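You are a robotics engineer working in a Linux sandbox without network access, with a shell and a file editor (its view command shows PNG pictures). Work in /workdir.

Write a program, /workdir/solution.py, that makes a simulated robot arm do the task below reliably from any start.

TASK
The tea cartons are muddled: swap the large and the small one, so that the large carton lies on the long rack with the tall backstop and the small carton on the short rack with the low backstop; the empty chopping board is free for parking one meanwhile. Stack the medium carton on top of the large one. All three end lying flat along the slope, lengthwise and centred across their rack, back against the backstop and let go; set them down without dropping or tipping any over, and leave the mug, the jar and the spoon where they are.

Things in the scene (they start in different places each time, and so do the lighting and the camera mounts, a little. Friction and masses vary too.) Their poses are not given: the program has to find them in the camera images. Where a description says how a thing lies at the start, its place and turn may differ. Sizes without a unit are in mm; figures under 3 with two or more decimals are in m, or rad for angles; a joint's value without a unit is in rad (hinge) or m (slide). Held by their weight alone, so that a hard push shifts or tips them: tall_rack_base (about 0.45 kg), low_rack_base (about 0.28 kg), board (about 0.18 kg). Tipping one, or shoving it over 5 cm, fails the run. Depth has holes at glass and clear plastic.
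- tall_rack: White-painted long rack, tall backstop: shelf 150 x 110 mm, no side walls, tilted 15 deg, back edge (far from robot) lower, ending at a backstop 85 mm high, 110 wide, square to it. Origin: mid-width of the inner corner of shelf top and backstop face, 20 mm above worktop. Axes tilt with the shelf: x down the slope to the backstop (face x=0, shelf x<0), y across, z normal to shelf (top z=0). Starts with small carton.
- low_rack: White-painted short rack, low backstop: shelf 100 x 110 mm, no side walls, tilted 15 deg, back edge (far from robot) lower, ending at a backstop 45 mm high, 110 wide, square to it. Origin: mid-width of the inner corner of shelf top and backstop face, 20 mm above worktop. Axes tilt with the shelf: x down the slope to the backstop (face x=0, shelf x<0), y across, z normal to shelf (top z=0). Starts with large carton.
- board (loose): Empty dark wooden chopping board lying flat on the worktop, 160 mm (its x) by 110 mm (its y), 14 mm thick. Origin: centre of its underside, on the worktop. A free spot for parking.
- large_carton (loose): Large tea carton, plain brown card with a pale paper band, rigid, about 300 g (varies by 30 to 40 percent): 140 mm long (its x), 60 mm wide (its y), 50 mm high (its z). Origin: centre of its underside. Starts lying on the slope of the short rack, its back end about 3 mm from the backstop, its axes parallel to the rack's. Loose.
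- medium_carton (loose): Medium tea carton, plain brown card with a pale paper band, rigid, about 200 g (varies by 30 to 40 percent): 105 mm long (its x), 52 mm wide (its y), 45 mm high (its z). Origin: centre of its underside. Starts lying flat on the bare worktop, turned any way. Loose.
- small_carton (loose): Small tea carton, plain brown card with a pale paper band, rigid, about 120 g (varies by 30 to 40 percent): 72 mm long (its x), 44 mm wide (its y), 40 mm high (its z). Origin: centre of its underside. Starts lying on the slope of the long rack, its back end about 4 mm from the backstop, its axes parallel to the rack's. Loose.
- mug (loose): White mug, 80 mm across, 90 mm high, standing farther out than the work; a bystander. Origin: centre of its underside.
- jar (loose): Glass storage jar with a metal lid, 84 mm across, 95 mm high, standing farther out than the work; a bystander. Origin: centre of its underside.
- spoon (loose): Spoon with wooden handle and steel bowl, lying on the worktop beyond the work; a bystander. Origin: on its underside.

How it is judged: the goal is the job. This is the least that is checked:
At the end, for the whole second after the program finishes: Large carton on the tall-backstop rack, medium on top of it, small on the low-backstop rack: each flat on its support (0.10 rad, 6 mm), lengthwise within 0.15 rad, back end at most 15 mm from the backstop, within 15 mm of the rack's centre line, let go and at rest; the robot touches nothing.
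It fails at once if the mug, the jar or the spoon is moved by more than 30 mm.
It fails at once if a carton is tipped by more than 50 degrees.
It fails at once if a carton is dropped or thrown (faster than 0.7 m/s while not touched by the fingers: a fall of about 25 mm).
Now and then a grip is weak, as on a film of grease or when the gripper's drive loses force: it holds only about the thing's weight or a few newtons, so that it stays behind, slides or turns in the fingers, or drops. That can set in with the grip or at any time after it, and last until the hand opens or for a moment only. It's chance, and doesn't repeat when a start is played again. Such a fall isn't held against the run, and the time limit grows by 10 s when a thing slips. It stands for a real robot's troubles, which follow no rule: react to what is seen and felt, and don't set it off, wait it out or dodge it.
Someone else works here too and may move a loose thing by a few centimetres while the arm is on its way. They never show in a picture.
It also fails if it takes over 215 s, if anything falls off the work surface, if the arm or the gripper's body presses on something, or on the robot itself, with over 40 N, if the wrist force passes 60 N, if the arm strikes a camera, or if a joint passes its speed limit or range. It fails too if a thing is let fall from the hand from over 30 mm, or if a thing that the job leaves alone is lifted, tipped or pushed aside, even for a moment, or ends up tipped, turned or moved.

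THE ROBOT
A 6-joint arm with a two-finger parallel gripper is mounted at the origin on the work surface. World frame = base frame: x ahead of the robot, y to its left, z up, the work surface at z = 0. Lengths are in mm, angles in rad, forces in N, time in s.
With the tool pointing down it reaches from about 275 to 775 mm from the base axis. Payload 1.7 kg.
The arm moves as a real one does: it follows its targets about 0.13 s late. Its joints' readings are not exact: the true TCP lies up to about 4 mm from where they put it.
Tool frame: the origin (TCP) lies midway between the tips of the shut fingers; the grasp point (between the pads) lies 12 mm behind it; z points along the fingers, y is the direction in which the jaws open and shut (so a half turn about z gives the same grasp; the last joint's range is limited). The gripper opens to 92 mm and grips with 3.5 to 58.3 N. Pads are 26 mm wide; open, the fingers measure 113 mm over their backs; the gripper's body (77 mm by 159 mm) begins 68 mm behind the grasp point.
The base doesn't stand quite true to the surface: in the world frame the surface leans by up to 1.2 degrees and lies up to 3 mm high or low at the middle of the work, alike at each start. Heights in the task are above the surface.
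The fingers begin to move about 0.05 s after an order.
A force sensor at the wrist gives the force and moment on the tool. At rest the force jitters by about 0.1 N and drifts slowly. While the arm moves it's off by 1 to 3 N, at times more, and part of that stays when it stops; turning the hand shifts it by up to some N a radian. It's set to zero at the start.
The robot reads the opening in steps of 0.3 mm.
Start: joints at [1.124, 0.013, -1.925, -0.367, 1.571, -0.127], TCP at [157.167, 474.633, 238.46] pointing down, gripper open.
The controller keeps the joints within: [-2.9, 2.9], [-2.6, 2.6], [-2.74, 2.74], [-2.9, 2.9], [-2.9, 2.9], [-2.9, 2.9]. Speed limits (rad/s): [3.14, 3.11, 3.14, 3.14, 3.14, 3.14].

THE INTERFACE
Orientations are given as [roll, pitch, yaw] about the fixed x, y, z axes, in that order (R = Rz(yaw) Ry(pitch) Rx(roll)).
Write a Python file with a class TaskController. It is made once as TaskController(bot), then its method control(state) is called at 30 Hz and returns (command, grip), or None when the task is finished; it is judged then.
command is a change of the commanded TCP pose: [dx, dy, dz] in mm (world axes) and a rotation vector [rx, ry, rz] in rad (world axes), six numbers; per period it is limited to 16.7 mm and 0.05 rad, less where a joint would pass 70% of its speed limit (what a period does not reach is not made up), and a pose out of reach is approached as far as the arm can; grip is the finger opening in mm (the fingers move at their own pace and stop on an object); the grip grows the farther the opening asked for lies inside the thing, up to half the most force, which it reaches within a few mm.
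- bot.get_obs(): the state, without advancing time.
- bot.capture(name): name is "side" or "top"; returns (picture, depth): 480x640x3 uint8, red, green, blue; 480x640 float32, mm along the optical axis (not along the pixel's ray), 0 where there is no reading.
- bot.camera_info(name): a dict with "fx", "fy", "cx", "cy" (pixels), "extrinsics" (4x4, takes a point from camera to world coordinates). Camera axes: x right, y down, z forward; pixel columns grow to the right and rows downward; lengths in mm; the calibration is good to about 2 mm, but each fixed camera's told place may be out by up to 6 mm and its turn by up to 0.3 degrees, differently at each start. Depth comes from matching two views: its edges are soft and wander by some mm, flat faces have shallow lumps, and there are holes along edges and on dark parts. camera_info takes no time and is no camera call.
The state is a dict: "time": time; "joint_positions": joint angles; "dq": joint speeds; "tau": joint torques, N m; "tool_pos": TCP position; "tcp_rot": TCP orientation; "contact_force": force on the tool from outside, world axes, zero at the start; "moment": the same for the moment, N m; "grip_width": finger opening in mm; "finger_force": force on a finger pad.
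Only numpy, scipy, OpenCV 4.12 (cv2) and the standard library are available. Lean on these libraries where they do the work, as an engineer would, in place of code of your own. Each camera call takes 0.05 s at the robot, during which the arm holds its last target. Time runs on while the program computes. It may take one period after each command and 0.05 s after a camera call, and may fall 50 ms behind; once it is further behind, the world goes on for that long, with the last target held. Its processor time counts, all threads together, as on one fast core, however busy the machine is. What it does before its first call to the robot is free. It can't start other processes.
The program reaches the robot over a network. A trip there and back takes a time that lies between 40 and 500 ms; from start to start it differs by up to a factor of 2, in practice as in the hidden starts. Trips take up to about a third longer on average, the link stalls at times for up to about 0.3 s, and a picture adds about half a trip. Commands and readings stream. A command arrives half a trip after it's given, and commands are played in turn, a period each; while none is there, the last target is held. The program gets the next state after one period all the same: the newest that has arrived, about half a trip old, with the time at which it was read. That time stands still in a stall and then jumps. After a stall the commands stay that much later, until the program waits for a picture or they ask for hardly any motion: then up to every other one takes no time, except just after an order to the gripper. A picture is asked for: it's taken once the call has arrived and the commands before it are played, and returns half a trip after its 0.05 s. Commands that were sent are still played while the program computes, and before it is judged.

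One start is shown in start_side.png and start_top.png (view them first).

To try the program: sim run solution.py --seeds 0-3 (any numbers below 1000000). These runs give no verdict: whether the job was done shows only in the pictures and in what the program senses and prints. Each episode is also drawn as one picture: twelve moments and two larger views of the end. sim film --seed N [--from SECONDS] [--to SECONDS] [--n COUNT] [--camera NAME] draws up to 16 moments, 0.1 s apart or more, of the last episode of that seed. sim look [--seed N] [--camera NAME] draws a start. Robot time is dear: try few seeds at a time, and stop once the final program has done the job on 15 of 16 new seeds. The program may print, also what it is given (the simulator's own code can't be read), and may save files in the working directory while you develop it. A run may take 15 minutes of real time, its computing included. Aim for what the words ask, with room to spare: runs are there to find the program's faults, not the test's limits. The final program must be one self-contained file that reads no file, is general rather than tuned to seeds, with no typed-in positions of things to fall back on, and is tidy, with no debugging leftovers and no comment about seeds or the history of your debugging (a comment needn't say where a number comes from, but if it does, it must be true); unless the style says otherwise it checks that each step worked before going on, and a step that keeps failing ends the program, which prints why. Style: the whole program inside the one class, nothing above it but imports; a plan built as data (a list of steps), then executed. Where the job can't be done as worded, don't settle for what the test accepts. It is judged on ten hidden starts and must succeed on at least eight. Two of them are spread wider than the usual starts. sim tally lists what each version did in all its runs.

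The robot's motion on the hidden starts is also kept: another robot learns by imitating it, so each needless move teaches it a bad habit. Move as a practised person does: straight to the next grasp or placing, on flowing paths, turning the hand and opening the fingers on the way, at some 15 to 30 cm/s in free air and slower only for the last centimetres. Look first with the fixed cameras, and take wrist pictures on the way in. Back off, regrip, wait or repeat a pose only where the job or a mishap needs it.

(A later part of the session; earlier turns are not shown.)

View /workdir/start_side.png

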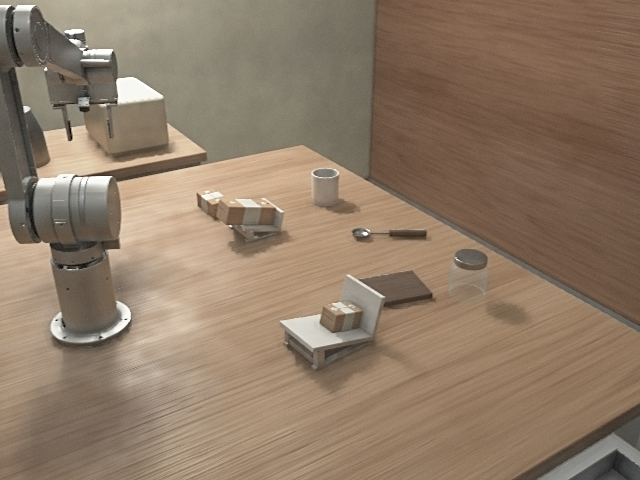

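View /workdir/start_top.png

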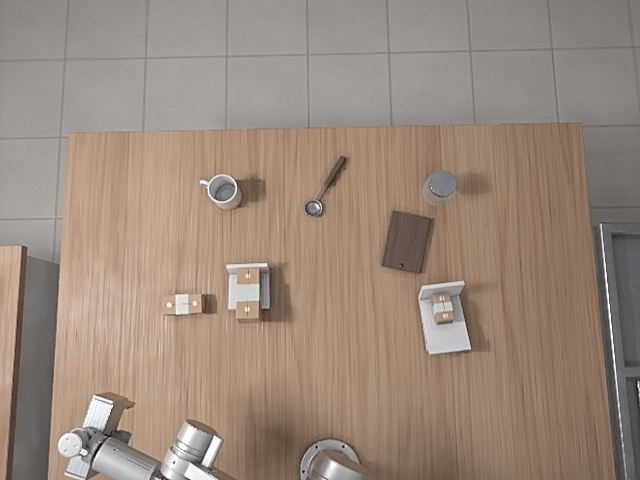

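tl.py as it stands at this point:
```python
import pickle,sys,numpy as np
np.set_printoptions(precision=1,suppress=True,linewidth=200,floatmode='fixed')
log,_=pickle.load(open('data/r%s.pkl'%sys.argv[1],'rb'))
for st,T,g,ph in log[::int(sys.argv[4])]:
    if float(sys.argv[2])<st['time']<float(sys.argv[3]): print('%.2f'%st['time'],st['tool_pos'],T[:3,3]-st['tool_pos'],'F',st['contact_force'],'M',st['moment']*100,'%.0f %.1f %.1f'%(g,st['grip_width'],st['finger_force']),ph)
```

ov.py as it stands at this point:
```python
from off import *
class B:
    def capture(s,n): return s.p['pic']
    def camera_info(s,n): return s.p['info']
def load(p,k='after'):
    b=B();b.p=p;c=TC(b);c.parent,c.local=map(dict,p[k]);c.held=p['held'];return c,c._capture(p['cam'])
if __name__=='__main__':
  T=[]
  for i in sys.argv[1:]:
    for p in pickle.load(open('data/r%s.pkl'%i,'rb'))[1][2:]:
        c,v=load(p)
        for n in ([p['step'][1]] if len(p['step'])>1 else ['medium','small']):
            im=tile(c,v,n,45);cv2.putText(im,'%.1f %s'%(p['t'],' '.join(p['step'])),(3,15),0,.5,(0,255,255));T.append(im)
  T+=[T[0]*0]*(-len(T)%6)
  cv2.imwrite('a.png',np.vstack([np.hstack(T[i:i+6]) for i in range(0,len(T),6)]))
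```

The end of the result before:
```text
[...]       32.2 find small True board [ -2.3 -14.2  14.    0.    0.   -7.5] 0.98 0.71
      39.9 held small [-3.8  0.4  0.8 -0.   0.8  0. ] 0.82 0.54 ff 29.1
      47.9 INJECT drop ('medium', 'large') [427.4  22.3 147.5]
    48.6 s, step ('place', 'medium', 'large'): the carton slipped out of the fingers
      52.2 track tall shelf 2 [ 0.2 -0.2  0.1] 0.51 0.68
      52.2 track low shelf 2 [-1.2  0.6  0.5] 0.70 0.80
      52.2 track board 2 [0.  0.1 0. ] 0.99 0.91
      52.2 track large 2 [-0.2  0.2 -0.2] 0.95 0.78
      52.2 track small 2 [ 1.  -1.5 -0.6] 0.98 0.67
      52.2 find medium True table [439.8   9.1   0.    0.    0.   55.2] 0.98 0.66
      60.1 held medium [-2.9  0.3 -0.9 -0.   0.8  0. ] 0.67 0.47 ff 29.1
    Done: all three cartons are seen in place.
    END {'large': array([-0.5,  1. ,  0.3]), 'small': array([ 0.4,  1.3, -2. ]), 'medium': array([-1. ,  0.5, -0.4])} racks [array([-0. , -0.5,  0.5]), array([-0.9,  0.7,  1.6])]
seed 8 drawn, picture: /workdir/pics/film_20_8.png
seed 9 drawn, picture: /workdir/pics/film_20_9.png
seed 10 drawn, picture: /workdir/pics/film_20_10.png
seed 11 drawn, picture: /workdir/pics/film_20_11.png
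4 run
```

```bash
cd /workdir; python3 tl.py 70652 6.3 9.4 4; echo; python3 tl.py 70652 46.6 48.7 3; echo; python3 tl.py 40806 26.6 28.7 3; python3 ov.py 70652
```

View /workdir/a.png

```text
6.41 [ 662.5 -126.6   89.3] [ -0.0   0.4 -32.7] F [0.2 0.3 0.2] M [-2.4 -0.2  0.0] 76 75.9 0.0 
6.54 [ 663.0 -126.8   85.3] [ -0.5   0.7 -37.7] F [0.4 0.4 0.6] M [-2.9 -0.7  0.0] 76 75.9 0.0 
6.67 [ 662.7 -126.7   72.0] [ -0.2   0.6 -28.3] F [ 0.6 -0.1 -0.1] M [-0.8 -0.7  0.2] 76 75.9 0.0 
6.80 [ 661.8 -126.1   56.9] [  0.8   0.1 -13.7] F [ 0.6  0.1 -0.4] M [-1.1  0.4  0.5] 29 75.9 0.0 
6.94 [ 661.9 -125.9   47.2] [ 0.7 -0.1 -4.0] F [ 0.4  0.1 -0.0] M [-2.5  0.5 -0.7] 29 75.9 0.0 
7.08 [ 662.4 -125.9   44.2] [ 0.1 -0.1 -1.0] F [ 0.5  0.3 -0.3] M [-1.6  0.2  1.2] 29 75.9 0.0 
7.21 [ 662.7 -126.0   44.1] [-0.1 -0.1 -0.8] F [ 0.4 -0.1 -0.1] M [-2.5  0.4  0.9] 29 59.5 0.0 
7.33 [ 662.8 -125.9   44.1] [-0.2 -0.2 -0.5] F [ 0.5  0.2 -0.3] M [-1.1 -3.3  0.4] 29 43.7 29.1 
7.47 [ 662.8 -125.9   44.1] [-0.7 -0.6  6.1] F [ 0.5  0.1 -0.2] M [-3.8 -3.2  0.5] 29 44.0 21.8 
7.61 [ 662.8 -125.9   44.1] [-7.7 -6.5 21.5] F [0.2 0.3 0.6] M [-1.5  0.1  0.5] 29 44.0 5.4 
7.73 [ 662.8 -125.9   44.1] [-28.1 -23.8  31.7] F [0.4 0.6 0.4] M [-1.9 -2.1  0.2] 29 44.0 5.4 
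7.88 [ 660.6 -125.6   47.0] [-52.9 -47.0  30.0] F [ 0.6  0.5 -1.3] M [ 3.9 -6.4  0.1] 29 44.0 5.4 
8.01 [ 653.6 -132.0   62.6] [-73.5 -64.0  14.3] F [ 0.7  0.3 -1.4] M [ 4.2 -4.6  0.8] 29 43.7 29.1 
8.14 [ 635.2 -148.9   74.5] [-82.6 -70.4   2.5] F [ 0.6  1.6 -0.6] M [-0.1 -2.0  0.3] 29 43.7 29.1 
8.27 [ 609.9 -169.7   76.1] [-84.8 -73.0   0.9] F [ 0.2  0.8 -1.0] M [-0.9  5.1  1.4] 29 43.7 29.1 
8.40 [ 581.9 -192.8   75.5] [-84.4 -73.2   1.4] F [-0.2  0.6 -0.8] M [-0.6  8.5 -0.2] 29 43.7 29.1 
8.54 [ 552.8 -217.6   75.6] [-82.8 -71.8   1.4] F [ 0.4  0.0 -1.6] M [-1.1  9.9  0.2] 29 43.7 29.1 
8.67 [ 527.0 -239.4   75.7] [-82.3 -71.4  -0.0] F [ 0.0 -0.2 -0.6] M [-2.2 13.0 -0.6] 29 43.7 29.1 
8.80 [ 499.5 -262.7   75.7] [-71.5 -62.3  -6.4] F [ 0.0 -0.4 -2.1] M [-1.3 15.4  0.3] 29 43.7 29.1 
8.93 [ 472.1 -285.9   75.7] [-51.1 -45.0 -15.2] F [-0.5  0.2 -1.3] M [-3.0 18.7  1.3] 29 43.7 29.2 
9.07 [ 445.8 -308.4   74.5] [-26.2 -23.6 -20.3] F [-0.1 -0.1 -1.6] M [-5.4 25.7 -0.1] 29 43.7 29.1 
9.20 [ 430.6 -323.1   72.3] [-11.0  -9.1 -20.3] F [-0.2 -0.1 -1.0] M [-6.2 25.5 -0.8] 29 43.7 29.1 
9.34 [ 422.3 -330.1   63.2] [ -2.8  -2.0 -11.2] F [ 0.2 -0.5 -1.3] M [-4.4 26.6  0.5] 29 43.7 29.1 

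46.65 [629.7  27.2  62.0] [ -0.3   0.1 -38.9] F [ 0.0 -0.4  1.0] M [-16.6   5.5  -1.1] 84 84.0 0.0 
46.76 [629.5  27.3  53.5] [ -0.2   0.1 -35.2] F [ 0.2 -0.5  0.7] M [-15.7   5.4  -1.7] 84 84.0 0.0 
46.86 [628.3  27.5  40.6] [  1.1  -0.1 -24.5] F [ 0.1 -0.4  0.5] M [-16.6   5.1  -1.2] 84 84.0 0.0 
46.96 [627.2  27.7  28.5] [  2.1  -0.3 -12.7] F [ 0.5 -0.4 -0.6] M [-16.8   7.4   0.5] 37 84.0 0.0 
47.06 [627.8  27.6  21.3] [ 1.6 -0.2 -5.5] F [ 0.0 -0.4 -0.3] M [-17.1   6.2  -0.7] 37 84.0 0.0 
47.16 [628.7  27.5  17.9] [ 0.7 -0.1 -2.1] F [ 0.1 -0.1 -0.1] M [-16.1   6.2  -1.0] 37 84.0 0.0 
47.26 [629.2  27.4  16.6] [ 0.2 -0.0 -0.8] F [-0.2  0.1  0.3] M [-18.3   5.5  -0.7] 37 84.0 0.0 
47.35 [629.4  27.4  16.5] [-0.1  0.0 -0.8] F [-0.1  0.0  0.1] M [-17.0   5.0  -1.3] 37 69.4 0.0 
47.45 [629.7  27.3  16.7] [-0.3  0.1 -0.7] F [-0.2  0.1 -0.4] M [-19.6   6.6  -0.5] 37 51.7 29.1 
47.56 [629.6  27.3  16.7] [-0.3  0.1  2.0] F [-0.2  0.1 -0.4] M [-20.6   4.3  -1.2] 37 51.7 29.1 
47.65 [629.7  27.3  16.8] [-0.4  0.0  9.7] F [-0.6 -0.4  1.6] M [-20.2   5.9  -2.3] 37 52.0 11.9 
47.76 [629.7  27.4  16.7] [-0.3 -0.2 24.8] F [-0.6 -0.3  1.6] M [-14.7   2.8  -2.2] 37 52.0 11.2 
47.85 [629.7  27.3  16.7] [-0.2 -1.0 46.8] F [-0.4 -0.1  1.3] M [-14.9   4.9  -2.1] 37 52.0 11.2 
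47.95 [629.3  27.4  17.1] [ 0.6 -3.1 72.8] F [-0.2 -0.4 -1.7] M [-22.3   4.9  -0.8] 37 52.0 11.2 
48.05 [629.0  27.5  23.9] [ 1.4 -7.0 92.1] F [-0.2 -0.4 -2.3] M [-20.2   6.9   0.2] 37 52.0 11.2 
48.15 [629.3  27.4  39.1] [  2.1 -13.3  97.8] F [-0.7 -0.8 -1.7] M [-17.9   9.4   0.3] 37 51.7 11.2 
48.26 [629.9  27.1  62.7] [  2.7 -21.1  85.2] F [ 0.8 -0.5  0.0] M [-17.6   5.6  -0.5] 37 40.7 0.0 
48.36 [629.3  25.8  87.7] [  4.1 -25.2  62.5] F [-0.1  0.1 -1.0] M [-15.5   7.1  -0.1] 37 37.4 0.0 
48.46 [630.2  21.9 113.9] [  3.3 -22.8  36.3] F [0.1 1.0 0.6] M [-12.7   6.3  -0.3] 37 37.1 0.0 
48.56 [632.1  15.6 136.0] [  1.5 -16.4  14.3] F [-0.2  0.5  1.8] M [-12.4   6.8   0.1] 78 37.1 0.0 
48.66 [633.5   8.4 148.4] [ 0.0 -9.2  1.9] F [ 0.2 -1.0  0.8] M [-13.7   6.8  -0.7] 78 37.1 0.0 

26.68 [ 431.7 -323.2   73.7] [  0.6   0.7 -22.2] F [-0.9  0.3  0.2] M [ 1.7 16.1 -0.2] 76 75.9 0.0 
26.77 [ 431.9 -323.3   73.3] [  0.7   1.3 -32.4] F [-0.6  0.5  0.3] M [ 2.5 15.7  0.1] 76 75.9 0.0 
26.88 [ 432.2 -323.7   70.3] [  0.6   2.0 -36.6] F [-0.5  0.7  0.6] M [ 2.0 15.2 -0.1] 76 75.9 0.0 
26.98 [ 432.3 -323.7   61.6] [  0.7   2.2 -32.2] F [-0.5  0.5  0.2] M [ 1.3 16.2  0.0] 76 75.9 0.0 
27.07 [ 431.9 -323.1   49.5] [  1.2   1.7 -21.8] F [-0.1 -0.4 -0.0] M [ 2.5 15.3  0.3] 76 75.9 0.0 
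27.18 [ 431.4 -322.6   38.8] [  1.6   1.2 -11.3] F [ 0.0  0.3 -0.2] M [ 2.9 16.6 -0.2] 29 75.9 0.0 
27.27 [ 431.3 -322.4   32.0] [ 1.7  1.0 -4.5] F [-0.3  0.3 -0.1] M [ 2.4 16.0  0.2] 29 75.9 0.0 
27.38 [ 431.6 -322.6   28.9] [ 1.4  1.2 -1.4] F [-0.6  0.1 -0.2] M [ 1.5 16.6  0.4] 29 75.9 0.0 
27.48 [ 432.1 -322.4   28.2] [ 0.9  1.0 -0.7] F [-0.7  0.3 -0.0] M [ 2.2 16.3 -0.7] 29 74.2 0.0 
27.57 [ 432.7 -322.1   28.5] [ 0.3  0.7 -1.0] F [-0.6  0.0 -0.2] M [ 1.5 14.7  0.2] 29 55.6 0.0 
27.68 [ 433.0 -321.7   28.6] [ 0.0  0.3 -0.4] F [-0.7 -0.2 -0.2] M [-3.6 21.1 -0.9] 29 44.0 29.1 
27.77 [ 433.2 -321.5   28.6] [-0.1  0.2  3.5] F [-0.9  0.1 -0.2] M [-4.4 22.0 -0.5] 29 44.0 29.1 
27.88 [ 433.2 -321.5   28.5] [ 0.3  1.2 13.7] F [-0.7 -0.1  0.3] M [-12.5  18.2  -2.5] 29 44.0 3.6 
27.97 [ 433.2 -321.4   28.4] [ 2.4  6.0 30.3] F [-1.0 -0.2  0.1] M [-9.0 20.1 -1.5] 29 44.0 2.5 
28.07 [ 433.2 -321.2   28.5] [ 8.1 19.1 48.0] F [-0.8 -0.3 -0.4] M [-5.9 17.9 -0.8] 29 44.0 2.5 
28.18 [ 433.3 -320.7   32.8] [17.2 40.0 56.0] F [-0.8 -0.2 -0.9] M [-8.1 21.2 -1.5] 29 44.0 2.5 
28.27 [ 434.3 -318.6   44.8] [26.9 62.8 49.6] F [-1.1 -0.1 -0.3] M [-9.7 21.8 -1.7] 29 44.0 2.5 
28.38 [ 437.7 -311.9   61.9] [34.5 81.6 33.6] F [-1.4 -0.3 -0.6] M [-3.7 18.2 -1.0] 29 38.0 0.0 
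28.48 [ 445.0 -297.5   79.5] [35.0 85.4 16.0] F [-1.6  0.3  0.4] M [-2.5 15.9 -0.9] 29 30.2 0.0 
28.57 [ 455.0 -276.0   91.6] [28.2 71.3  3.9] F [-1.1  0.2  0.7] M [ 0.3 14.5 -0.1] 29 29.0 0.0 
28.68 [ 465.7 -251.2   96.6] [17.4 46.4 -1.1] F [-0.5  0.7  0.5] M [ 1.8 13.9  0.9] 70 29.0 0.0
```

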